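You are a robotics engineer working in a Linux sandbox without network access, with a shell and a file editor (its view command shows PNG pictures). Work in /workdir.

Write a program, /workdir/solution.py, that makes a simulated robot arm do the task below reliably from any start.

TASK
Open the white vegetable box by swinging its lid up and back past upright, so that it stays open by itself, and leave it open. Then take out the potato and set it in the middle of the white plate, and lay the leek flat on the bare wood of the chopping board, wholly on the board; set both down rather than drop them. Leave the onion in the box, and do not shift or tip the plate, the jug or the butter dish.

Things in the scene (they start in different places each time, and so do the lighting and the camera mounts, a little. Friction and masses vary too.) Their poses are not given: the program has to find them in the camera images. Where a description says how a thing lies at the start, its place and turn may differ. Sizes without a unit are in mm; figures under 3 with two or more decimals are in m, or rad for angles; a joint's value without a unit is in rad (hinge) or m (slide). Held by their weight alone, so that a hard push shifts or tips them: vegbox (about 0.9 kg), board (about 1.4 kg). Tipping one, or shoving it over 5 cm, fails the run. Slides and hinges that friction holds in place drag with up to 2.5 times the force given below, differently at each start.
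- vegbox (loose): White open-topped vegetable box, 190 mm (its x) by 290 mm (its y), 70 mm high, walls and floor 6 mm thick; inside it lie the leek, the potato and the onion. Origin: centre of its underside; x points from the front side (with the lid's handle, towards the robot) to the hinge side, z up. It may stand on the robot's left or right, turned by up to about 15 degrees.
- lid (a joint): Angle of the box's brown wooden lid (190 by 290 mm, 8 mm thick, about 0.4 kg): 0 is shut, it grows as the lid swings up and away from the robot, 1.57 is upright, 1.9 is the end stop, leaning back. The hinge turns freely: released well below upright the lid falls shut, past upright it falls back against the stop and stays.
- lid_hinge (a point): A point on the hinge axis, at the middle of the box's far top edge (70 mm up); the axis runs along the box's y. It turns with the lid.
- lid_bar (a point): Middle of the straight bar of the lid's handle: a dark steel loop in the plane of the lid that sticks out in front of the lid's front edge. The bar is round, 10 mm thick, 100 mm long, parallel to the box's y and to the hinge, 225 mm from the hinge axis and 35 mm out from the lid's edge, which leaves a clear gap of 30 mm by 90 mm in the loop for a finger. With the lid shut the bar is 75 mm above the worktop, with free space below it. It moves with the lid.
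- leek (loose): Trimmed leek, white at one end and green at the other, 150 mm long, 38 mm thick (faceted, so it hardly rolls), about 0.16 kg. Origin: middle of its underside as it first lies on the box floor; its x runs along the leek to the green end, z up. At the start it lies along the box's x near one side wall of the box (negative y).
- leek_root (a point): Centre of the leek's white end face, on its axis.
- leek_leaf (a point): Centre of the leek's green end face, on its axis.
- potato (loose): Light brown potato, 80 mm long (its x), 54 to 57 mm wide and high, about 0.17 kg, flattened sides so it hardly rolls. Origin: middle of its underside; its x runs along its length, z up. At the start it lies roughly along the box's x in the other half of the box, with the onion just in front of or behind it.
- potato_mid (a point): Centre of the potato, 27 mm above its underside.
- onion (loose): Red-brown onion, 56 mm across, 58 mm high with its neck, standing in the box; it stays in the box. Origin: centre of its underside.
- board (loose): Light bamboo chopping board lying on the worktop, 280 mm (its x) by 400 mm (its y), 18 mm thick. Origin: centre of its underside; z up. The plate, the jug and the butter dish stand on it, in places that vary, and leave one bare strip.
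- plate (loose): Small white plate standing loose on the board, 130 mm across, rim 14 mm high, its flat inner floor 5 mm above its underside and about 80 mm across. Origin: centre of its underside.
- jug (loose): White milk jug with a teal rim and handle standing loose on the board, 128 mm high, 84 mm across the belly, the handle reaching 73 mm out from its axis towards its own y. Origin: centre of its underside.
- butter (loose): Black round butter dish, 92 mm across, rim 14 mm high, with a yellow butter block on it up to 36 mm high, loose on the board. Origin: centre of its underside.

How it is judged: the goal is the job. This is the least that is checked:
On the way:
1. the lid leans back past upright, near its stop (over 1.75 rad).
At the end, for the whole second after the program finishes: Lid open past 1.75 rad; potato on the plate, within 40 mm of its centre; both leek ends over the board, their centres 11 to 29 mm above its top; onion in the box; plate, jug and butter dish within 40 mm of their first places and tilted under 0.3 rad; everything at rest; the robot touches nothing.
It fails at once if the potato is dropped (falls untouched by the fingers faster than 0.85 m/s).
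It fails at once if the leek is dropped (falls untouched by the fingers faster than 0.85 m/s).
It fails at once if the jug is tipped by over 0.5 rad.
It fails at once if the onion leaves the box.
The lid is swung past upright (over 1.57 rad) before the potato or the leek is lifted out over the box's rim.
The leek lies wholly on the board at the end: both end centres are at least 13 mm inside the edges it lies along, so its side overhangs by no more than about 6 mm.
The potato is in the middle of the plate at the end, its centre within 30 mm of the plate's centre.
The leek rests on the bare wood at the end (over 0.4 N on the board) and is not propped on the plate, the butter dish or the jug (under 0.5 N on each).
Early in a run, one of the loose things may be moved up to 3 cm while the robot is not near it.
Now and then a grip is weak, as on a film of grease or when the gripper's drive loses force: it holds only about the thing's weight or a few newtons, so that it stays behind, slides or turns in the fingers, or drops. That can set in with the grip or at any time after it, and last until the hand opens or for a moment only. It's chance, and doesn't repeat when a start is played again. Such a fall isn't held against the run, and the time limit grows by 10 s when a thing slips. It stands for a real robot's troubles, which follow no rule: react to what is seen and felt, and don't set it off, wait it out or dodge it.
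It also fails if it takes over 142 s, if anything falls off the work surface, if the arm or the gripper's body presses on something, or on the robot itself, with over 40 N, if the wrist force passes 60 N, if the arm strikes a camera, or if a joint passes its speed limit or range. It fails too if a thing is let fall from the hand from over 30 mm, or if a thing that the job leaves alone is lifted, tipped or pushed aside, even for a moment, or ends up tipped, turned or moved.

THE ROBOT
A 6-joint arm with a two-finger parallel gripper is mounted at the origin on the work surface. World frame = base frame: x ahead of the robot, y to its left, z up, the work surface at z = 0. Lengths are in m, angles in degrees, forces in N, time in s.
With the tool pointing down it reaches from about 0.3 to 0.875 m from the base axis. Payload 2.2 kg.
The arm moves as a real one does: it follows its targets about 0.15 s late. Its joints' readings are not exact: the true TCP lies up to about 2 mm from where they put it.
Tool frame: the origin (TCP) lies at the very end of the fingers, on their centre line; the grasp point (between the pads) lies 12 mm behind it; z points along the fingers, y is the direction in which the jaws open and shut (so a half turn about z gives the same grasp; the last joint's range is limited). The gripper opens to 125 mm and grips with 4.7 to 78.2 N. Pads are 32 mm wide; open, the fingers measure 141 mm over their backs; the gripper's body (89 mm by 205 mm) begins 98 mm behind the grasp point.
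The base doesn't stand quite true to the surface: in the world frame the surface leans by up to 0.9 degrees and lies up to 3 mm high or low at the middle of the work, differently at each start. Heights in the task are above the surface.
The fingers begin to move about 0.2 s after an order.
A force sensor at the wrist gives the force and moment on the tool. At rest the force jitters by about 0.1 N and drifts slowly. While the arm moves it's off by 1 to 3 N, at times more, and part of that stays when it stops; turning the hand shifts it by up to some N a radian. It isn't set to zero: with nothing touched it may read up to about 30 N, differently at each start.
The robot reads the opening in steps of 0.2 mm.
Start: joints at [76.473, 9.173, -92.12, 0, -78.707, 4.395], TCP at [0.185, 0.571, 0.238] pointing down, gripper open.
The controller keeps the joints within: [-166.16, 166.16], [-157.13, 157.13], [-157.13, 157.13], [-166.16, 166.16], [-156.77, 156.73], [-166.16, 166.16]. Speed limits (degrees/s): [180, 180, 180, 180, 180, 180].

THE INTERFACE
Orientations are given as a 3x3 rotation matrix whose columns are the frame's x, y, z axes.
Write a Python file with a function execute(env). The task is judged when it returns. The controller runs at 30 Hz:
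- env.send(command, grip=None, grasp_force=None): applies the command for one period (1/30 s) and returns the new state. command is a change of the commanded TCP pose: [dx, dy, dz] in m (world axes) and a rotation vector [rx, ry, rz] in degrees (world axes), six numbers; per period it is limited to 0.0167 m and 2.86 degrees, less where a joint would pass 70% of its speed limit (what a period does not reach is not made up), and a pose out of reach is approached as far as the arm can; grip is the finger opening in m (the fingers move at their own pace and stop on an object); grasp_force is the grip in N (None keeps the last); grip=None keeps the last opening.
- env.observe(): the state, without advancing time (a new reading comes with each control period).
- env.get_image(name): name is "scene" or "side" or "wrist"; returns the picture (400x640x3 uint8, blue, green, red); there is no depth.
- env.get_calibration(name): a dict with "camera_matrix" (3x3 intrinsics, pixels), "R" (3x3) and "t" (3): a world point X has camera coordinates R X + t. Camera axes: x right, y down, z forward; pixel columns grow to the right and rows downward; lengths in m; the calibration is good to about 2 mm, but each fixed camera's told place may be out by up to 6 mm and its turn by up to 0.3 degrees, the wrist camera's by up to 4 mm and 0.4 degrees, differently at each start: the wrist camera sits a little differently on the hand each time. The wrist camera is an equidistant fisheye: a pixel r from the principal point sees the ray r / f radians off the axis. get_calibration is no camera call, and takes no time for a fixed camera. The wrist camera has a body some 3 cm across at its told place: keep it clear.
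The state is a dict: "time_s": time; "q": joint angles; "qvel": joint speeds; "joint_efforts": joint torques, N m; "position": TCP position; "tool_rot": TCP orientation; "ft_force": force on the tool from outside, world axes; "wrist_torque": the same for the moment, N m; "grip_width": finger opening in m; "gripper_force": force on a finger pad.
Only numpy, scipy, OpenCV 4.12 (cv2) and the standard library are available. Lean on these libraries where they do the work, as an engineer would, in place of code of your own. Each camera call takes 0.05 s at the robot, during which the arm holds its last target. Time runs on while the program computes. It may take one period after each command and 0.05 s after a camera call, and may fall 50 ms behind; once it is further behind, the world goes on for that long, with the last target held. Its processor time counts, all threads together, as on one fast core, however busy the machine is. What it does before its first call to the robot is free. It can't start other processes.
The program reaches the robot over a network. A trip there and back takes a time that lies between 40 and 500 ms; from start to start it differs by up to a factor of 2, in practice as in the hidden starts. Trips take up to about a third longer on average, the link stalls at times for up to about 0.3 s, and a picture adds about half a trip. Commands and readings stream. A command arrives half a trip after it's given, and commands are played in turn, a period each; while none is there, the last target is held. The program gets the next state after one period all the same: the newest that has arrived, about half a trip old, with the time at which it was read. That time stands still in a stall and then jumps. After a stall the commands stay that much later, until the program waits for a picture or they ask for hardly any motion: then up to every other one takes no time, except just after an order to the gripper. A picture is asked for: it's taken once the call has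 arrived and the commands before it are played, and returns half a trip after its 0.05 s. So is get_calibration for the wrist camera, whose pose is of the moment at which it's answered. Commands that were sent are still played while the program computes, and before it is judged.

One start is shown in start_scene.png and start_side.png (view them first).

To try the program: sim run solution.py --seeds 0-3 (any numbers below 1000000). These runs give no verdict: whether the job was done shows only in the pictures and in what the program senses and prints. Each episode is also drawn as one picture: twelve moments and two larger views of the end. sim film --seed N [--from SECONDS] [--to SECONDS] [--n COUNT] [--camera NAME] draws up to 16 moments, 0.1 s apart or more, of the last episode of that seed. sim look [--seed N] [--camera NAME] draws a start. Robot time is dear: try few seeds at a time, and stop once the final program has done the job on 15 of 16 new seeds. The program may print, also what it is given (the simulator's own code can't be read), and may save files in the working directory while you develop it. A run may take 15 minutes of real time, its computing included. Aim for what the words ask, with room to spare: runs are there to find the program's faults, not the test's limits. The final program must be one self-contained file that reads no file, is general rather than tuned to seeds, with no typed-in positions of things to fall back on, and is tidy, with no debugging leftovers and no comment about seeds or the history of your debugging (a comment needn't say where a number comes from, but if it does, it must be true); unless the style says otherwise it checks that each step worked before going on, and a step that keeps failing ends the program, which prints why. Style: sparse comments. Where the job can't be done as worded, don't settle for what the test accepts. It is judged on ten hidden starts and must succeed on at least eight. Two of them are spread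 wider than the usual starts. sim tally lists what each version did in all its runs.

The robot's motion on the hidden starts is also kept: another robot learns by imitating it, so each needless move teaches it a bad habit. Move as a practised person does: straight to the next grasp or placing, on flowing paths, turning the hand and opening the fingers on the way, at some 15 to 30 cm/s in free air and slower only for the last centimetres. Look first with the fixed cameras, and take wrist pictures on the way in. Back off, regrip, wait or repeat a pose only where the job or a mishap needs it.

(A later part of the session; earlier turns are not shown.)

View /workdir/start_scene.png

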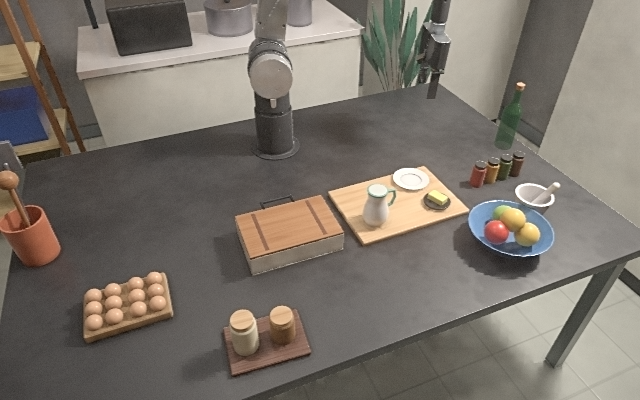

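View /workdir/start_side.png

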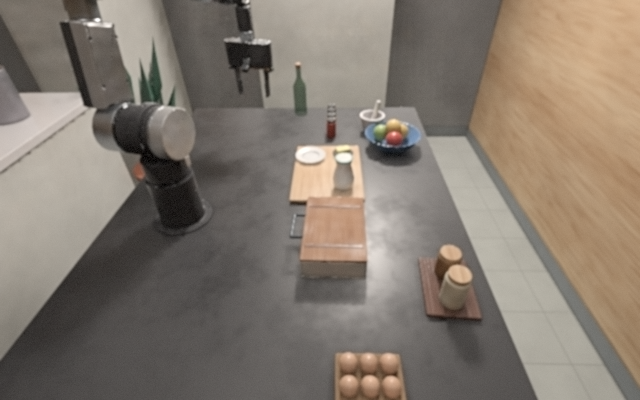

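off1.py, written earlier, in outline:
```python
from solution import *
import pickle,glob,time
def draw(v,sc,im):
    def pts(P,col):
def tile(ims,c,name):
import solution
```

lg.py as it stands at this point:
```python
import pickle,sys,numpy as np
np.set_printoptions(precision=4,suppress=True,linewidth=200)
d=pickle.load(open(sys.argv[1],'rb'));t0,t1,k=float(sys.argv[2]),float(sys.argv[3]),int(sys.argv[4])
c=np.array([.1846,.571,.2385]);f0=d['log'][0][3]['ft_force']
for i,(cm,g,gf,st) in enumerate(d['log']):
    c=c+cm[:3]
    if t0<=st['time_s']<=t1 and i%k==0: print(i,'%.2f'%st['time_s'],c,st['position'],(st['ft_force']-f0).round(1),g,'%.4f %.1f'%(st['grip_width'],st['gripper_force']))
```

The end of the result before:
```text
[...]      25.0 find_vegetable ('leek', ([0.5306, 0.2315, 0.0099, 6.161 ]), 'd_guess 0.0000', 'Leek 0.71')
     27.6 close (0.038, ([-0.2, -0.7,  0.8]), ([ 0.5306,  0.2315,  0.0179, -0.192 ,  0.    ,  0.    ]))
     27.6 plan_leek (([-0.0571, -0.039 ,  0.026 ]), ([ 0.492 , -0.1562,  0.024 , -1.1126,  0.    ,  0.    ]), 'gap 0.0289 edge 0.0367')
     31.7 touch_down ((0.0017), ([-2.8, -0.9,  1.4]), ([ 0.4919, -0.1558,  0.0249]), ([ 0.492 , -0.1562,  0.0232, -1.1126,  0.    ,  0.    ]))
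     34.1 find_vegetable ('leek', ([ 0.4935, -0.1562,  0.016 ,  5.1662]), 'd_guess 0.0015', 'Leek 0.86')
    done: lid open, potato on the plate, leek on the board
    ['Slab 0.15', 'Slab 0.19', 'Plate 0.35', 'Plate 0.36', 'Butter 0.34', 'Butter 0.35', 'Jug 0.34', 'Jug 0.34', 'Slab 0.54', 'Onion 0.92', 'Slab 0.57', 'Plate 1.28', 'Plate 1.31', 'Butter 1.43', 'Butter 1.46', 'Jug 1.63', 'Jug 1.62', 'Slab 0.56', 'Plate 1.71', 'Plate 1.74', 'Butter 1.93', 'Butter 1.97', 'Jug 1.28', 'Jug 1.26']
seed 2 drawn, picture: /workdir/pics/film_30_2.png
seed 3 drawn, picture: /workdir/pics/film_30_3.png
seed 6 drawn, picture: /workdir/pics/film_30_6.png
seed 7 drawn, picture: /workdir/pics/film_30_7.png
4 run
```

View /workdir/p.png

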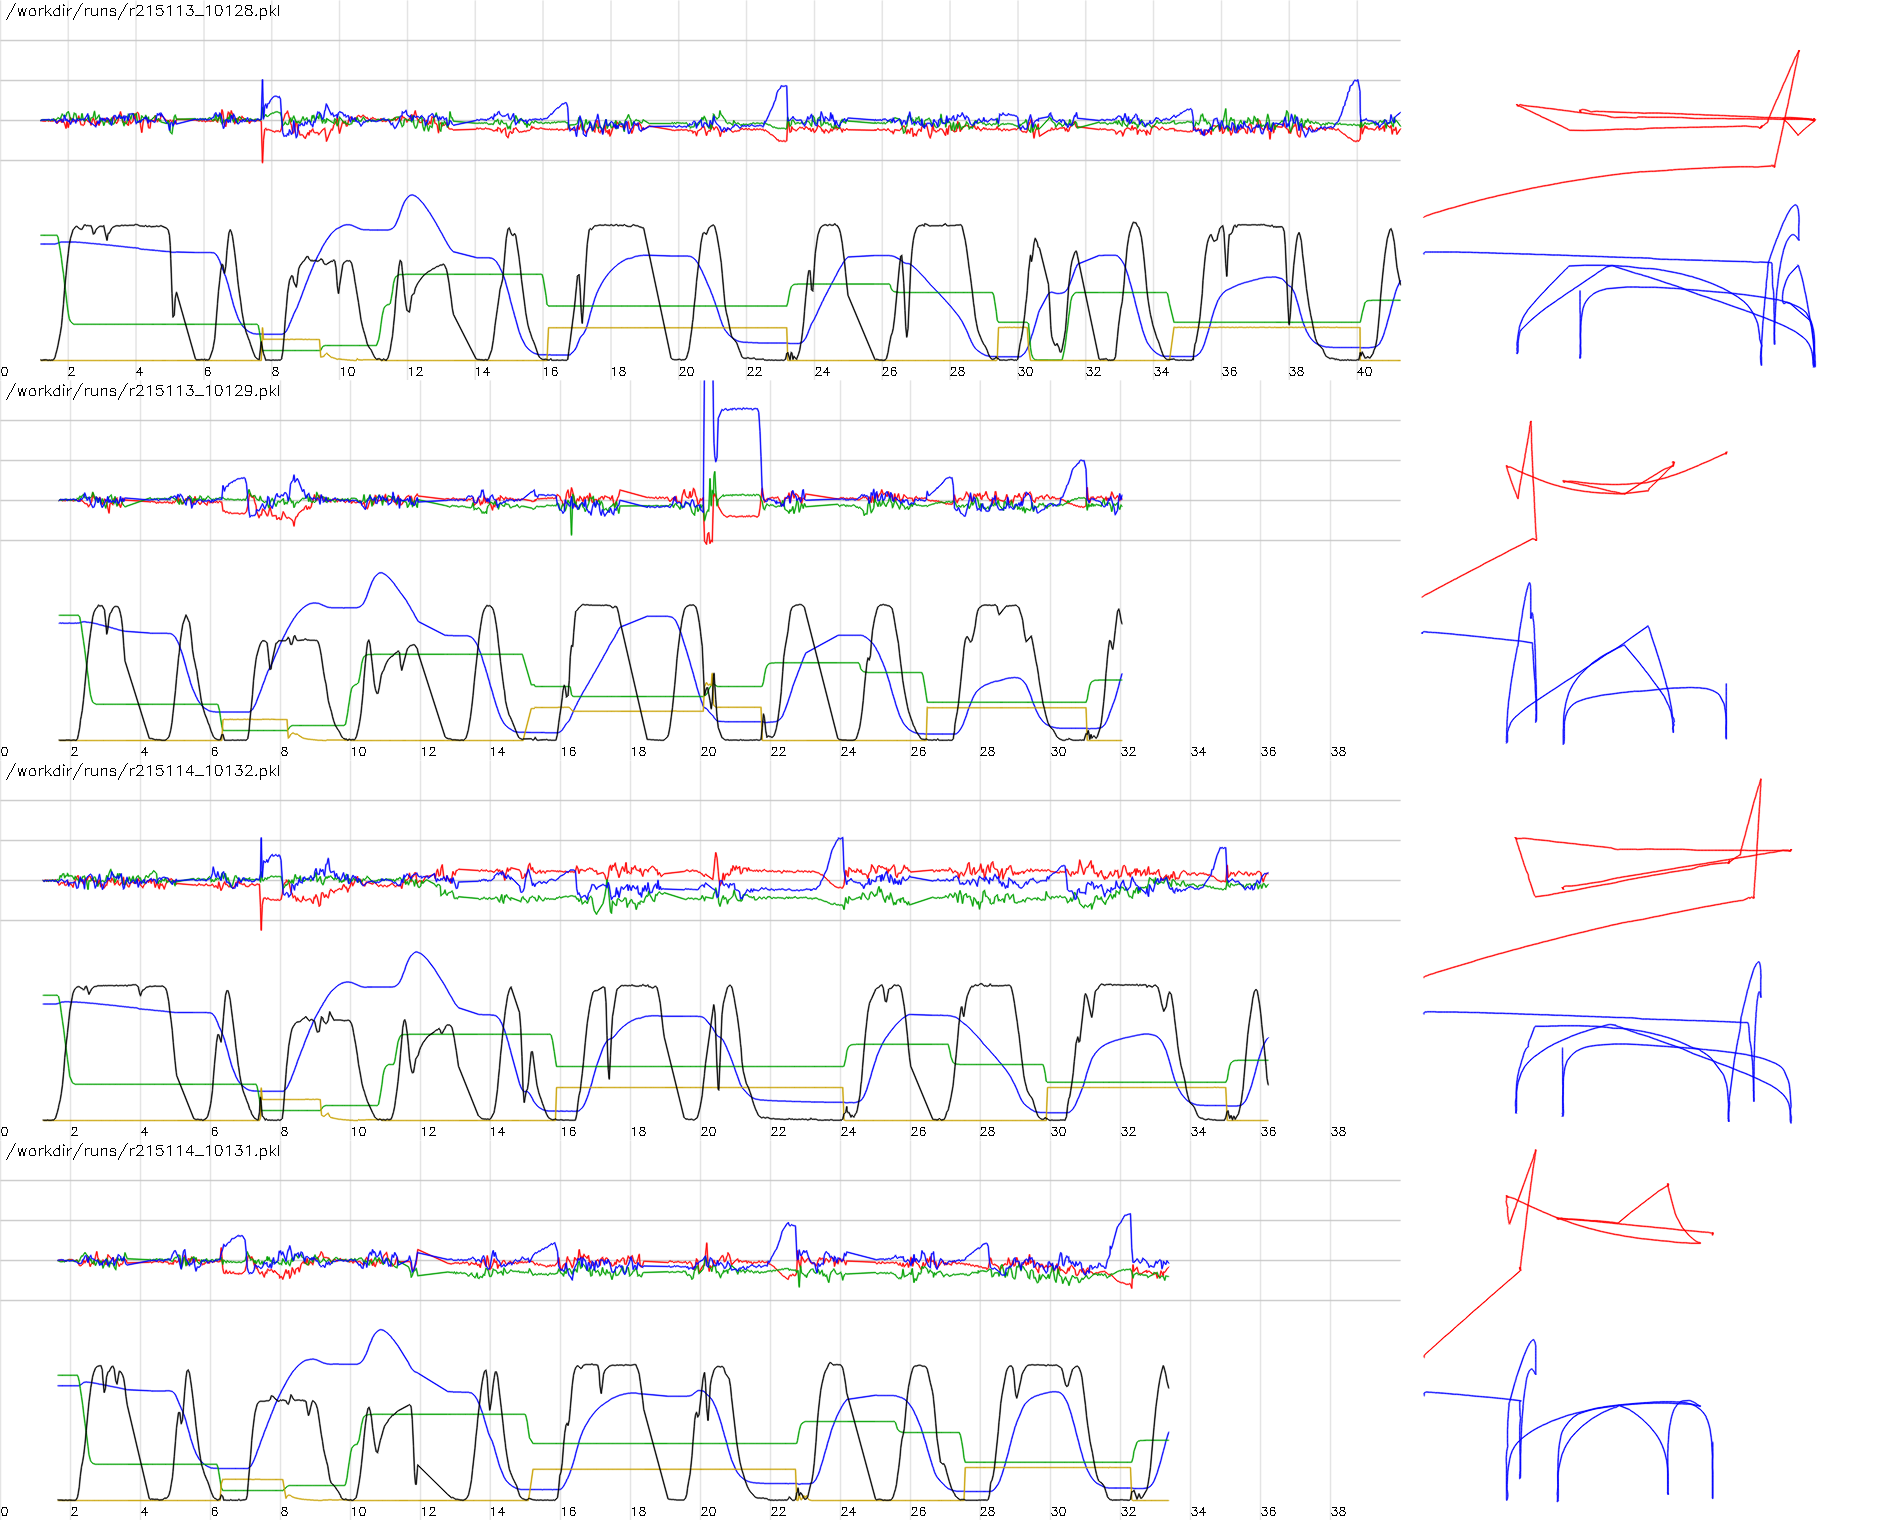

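```bash
cd /workdir; cat > replay.py <<'E'
from off1 import *
import sys
class Fake:
    def __init__(s,d): s.c=[x for x in d['cals'] if x[0]=='wrist'][0]
    def get_calibration(s,n): return s.c[1]
    def observe(s): return s.c[2]
def load(f):
    d=pickle.load(open(f,'rb')); arm=Arm(Fake(d))
    fixed=[View(d['pics'][i][1],**d['cals'][i][1]) for i in (0,1)]
    vs=[]
    for p,g in zip([p for p in d['pics'] if p[0]=='wrist'],d['dbg']):
        arm.state=g['state']; arm.opening=g.get('opening',g['state']['grip_width']); l=g['load']
        arm.load=l and Load(POTATO if l[0]=='potato' else LEEK,*l[1:3])
        vs.append((arm.view(p[1]),p[1],arm.load,g['state']))
    return d,fixed,vs,arm
if __name__=='__main__':
  ims=[]
  for f in sys.argv[1:]:
    d,fixed,vs,arm=load(f); sc=Scene(fixed)
    for i,(v,im,l,st) in enumerate(vs[:4]):
        SC.clear()
        if i==1: sc.lid_angle=1.9
        if i<2: sc.update_box(v)
        if i==1:
            sc.update_onion(v); sc.views.append((v,.5))
            for veg in (POTATO,LEEK): sc.vegetables[veg.name]=sc.find_vegetable(v,veg,sc.box,.13,lambda p: inset(sc.box,BOX,p)>.015)
        if i>=2: sc.update_board(v,.01*(i-2))
        print(i,sc.box,SC)
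        if i: ims.append(draw(v,sc,im)[:620,100:1050])
    if d['pics'][-2][0]=='scene': ims.append(cv2.resize(np.vstack([d['pics'][0][1][140:260,150:517],d['pics'][-2][1][140:260,150:517]]),(950,620),interpolation=cv2.INTER_CUBIC))
  tile(ims,2,'t.png')
E
python3 replay.py runs/r215113_10129.pkl; cp t.png t2.png;  python3 replay.py runs/r215113_10128.pkl; python3 lg.py runs/r215113_10129.pkl 15.9 16.6 1 | cut -c1-110;python3 lg.py runs/r215113_10129.pkl 19.9 20.7 1 | cut -c1-110
```

View /workdir/t2.png

View /workdir/t.png

```text
0 [0.4567 0.2925 0.     0.0442] ['Slab 0.57']
1 [ 0.4548  0.2934 -0.0021  0.0431] ['Onion 0.93', 'Potato 0.72', 'Potato 0.69', 'Leek 0.82', 'Leek 0.86']
2 [ 0.4548  0.2934 -0.0021  0.0431] ['Slab 0.63', 'Plate 1.15', 'Plate 1.18', 'Butter 1.44', 'Butter 1.46', 'Jug 1.97', 'Jug 2.00']
3 [ 0.4548  0.2934 -0.0021  0.0431] ['Slab 0.69', 'Plate 1.41', 'Plate 1.47', 'Butter 1.95', 'Butter 1.95', 'Jug 2.98', 'Jug 2.97']
0 [ 0.437  -0.3368 -0.0048 -0.2077] ['Slab 0.56']
1 [ 0.4398 -0.3348 -0.0072 -0.217 ] ['Onion 0.91', 'Potato 0.78', 'Potato 0.70', 'Leek 0.80', 'Leek 0.85']
2 [ 0.4398 -0.3348 -0.0072 -0.217 ] ['Slab 0.63', 'Plate 1.15', 'Plate 1.22', 'Butter 0.75', 'Butter 0.74', 'Jug 1.47', 'Jug 1.58']
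3 [ 0.4398 -0.3348 -0.0072 -0.217 ] ['Slab 0.60', 'Plate 1.56', 'Plate 1.62', 'Butter 0.99', 'Butter 1.00', 'Jug 2.28', 'Jug 2.33']
386 15.91 [0.4906 0.3128 0.0815] [0.5113 0.3594 0.0154] [ 1.5 -0.7 -0.7] 0.0 0.0540 11.0
387 15.95 [0.4874 0.3055 0.0856] [0.5106 0.3587 0.0157] [ 1.2 -0.9 -1.6] 0.0 0.0540 11.0
388 15.98 [0.4842 0.2981 0.0897] [0.5097 0.358  0.0167] [ 1.  -2.4 -2.3] 0.0 0.0540 11.0
389 16.02 [0.481  0.2907 0.0936] [0.5091 0.3574 0.0184] [ 0.1 -2.3 -2.4] 0.0 0.0540 11.0
390 16.05 [0.478  0.2832 0.0976] [0.5088 0.3572 0.0209] [-0.2 -1.2 -2.8] 0.0 0.0540 11.0
391 16.07 [0.475  0.2757 0.1015] [0.5086 0.357  0.0232] [-1.3 -0.9 -3.2] 0.0 0.0540 11.0
392 16.11 [0.4721 0.2681 0.1055] [0.5087 0.357  0.0268] [-1.  -1.4 -2.8] 0.0 0.0540 11.0
393 16.14 [0.4694 0.2605 0.1094] [0.5094 0.3572 0.0305] [-0.6 -2.6  0.1] 0.0 0.0540 11.0
394 16.18 [0.4667 0.2528 0.1133] [0.5104 0.3577 0.0336] [ 1.7 -1.6 -0.7] 0.0 0.0540 11.0
395 16.22 [0.4642 0.2452 0.1173] [0.5103 0.3574 0.0367] [ 2.6  0.  -0.9] 0.0 0.0540 11.0
396 16.25 [0.4618 0.2374 0.1213] [0.5093 0.3562 0.0398] [ 0.6 -0.7 -1.4] 0.0 0.0538 11.0
397 16.28 [0.4596 0.2297 0.1253] [0.5085 0.3545 0.044 ] [ 0.9 -0.4 -1.3] 0.0 0.0534 10.7
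398 16.32 [0.4575 0.2219 0.1293] [0.5082 0.3513 0.0498] [ 3.1 -8.7  1. ] 0.0 0.0459 10.2
399 16.35 [0.4555 0.2141 0.1333] [0.5077 0.3491 0.0554] [ 2.1  1.5 -2. ] 0.0 0.0441 9.7
400 16.38 [0.4536 0.2063 0.1374] [0.5059 0.345  0.0603] [ 1.   1.  -0.8] 0.0 0.0439 9.7
401 16.42 [0.4519 0.1985 0.1415] [0.5031 0.3394 0.0651] [-1.6 -1.  -1.1] 0.0 0.0439 9.7
402 16.44 [0.4503 0.1907 0.1456] [0.5008 0.3347 0.0686] [-0.9 -0.4 -1.6] 0.0 0.0439 9.7
403 16.44 [0.4489 0.1828 0.1498] [0.5008 0.3347 0.0686] [-0.9 -0.4 -1.6] 0.0 0.0439 9.7
404 16.46 [0.4476 0.1749 0.1539] [0.4994 0.3313 0.071 ] [-0.1 -1.5 -1.4] 0.0 0.0439 9.7
405 16.49 [0.4464 0.167  0.1581] [0.4966 0.3246 0.0756] [ 0.4 -1.4 -2.2] 0.0 0.0439 9.7
406 16.52 [0.4454 0.1592 0.1623] [0.4936 0.3178 0.0802] [-0.1 -2.3 -2. ] 0.0 0.0439 9.7
407 16.56 [0.4445 0.1513 0.1666] [0.4906 0.3107 0.0847] [ 1.  -1.5 -1.1] 0.0 0.0439 9.7
484 19.90 [ 0.5139 -0.0563  0.0359] [ 0.5043 -0.0473  0.1073] [ 0.7 -1.2 -1.4] 0.0 0.0439 9.7
485 19.93 [ 0.5139 -0.0563  0.035 ] [ 0.5062 -0.0494  0.0992] [-1.  -2.8 -1.3] 0.0 0.0439 9.7
486 19.97 [ 0.5139 -0.0563  0.0343] [ 0.5077 -0.0512  0.0914] [-0.6 -2.1 -1.2] 0.0 0.0439 9.7
487 20.00 [ 0.5139 -0.0563  0.0339] [ 0.5089 -0.0527  0.084 ] [ 0.4 -1.1 -2. ] 0.0 0.0439 9.7
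488 20.02 [ 0.5139 -0.0563  0.0337] [ 0.5094 -0.0533  0.0806] [ 0.1 -1.9 -2.5] 0.0 0.0439 9.7
489 20.05 [ 0.5139 -0.0563  0.0337] [ 0.5102 -0.0544  0.0741] [ 0.2 -1.2 -2.6] 0.0 0.0439 9.7
490 20.08 [ 0.5139 -0.0563  0.0336] [ 0.5108 -0.0552  0.0683] [ 0.7 -1.4 -3. ] 0.0 0.0439 9.7
491 20.12 [ 0.5139 -0.0563  0.0336] [ 0.5113 -0.057   0.065 ] [-10.2  -5.1  35.3] 0.0 0.0445 17.8
492 20.18 [ 0.5139 -0.0563  0.0335] [ 0.5159 -0.0582  0.0635] [-10.9  -3.1  46.8] 0.0 0.0459 19.3
493 20.21 [ 0.5139 -0.0563  0.0335] [ 0.5186 -0.0593  0.0608] [-8.4 -2.5 43.4] 0.0 0.0483 18.5
494 20.24 [ 0.5139 -0.0563  0.0335] [ 0.5195 -0.0599  0.0577] [-8.1 -2.6 42.1] 0.0 0.0508 18.5
495 20.27 [ 0.5139 -0.0563  0.0335] [ 0.5195 -0.0579  0.0549] [-10.8   5.5  43.7] 0.0 0.0532 18.7
496 20.31 [ 0.5139 -0.0563  0.0335] [ 0.5201 -0.0583  0.0527] [-9.9 -1.4 41.5] 0.0 0.0550 18.3
497 20.34 [ 0.5139 -0.0563  0.0335] [ 0.5206 -0.0588  0.0509] [-10.3   2.5  46.7] 0.0 0.0563 22.4
498 20.38 [ 0.5139 -0.0563  0.0335] [ 0.5219 -0.0575  0.0479] [ 1.5  1.6 20.1] 0.0 0.0567 12.1
499 20.39 [ 0.5139 -0.0563  0.0335] [ 0.5216 -0.0563  0.0458] [ 1.1  6.2 14.3] 0.0 0.0565 11.7
500 20.39 [ 0.5139 -0.0563  0.0335] [ 0.5216 -0.0563  0.0458] [ 1.1  6.2 14.3] 0.0 0.0565 11.7
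501 20.39 [ 0.5139 -0.0563  0.0335] [ 0.5216 -0.0563  0.0458] [ 1.1  6.2 14.3] 0.0 0.0565 11.7
502 20.41 [ 0.5139 -0.0563  0.0335] [ 0.5211 -0.0557  0.0439] [ 1.6  7.2 11.1] 0.0 0.0559 11.3
503 20.44 [ 0.5139 -0.0563  0.0335] [ 0.5198 -0.0564  0.041 ] [1.  2.7 9.7] 0.0 0.0550 11.1
504 20.48 [ 0.5139 -0.0563  0.0335] [ 0.5189 -0.0574  0.0392] [ 0.3 -1.3 10.7] 0.0 0.0542 10.9
505 20.51 [ 0.5139 -0.0563  0.0335] [ 0.5187 -0.0571  0.0381] [-1.4  0.2 20.5] 0.0 0.0540 11.0
506 20.62 [ 0.5139 -0.0563  0.0335] [ 0.5188 -0.0571  0.0378] [-3.2  1.1 22.7] 0.0 0.0540 11.0
507 20.65 [ 0.5139 -0.0563  0.0335] [ 0.5188 -0.0571  0.0376] [-3.5  1.4 22.5] 0.0 0.0540 11.0
508 20.67 [ 0.5139 -0.0563  0.0335] [ 0.5188 -0.0571  0.0375] [-3.7  1.  22.6] 0.0 0.0540 11.0
509 20.70 [ 0.5139 -0.0563  0.0335] [ 0.5188 -0.0571  0.0375] [-3.9  1.1 22.8] 0.0 0.0540 11.0
```

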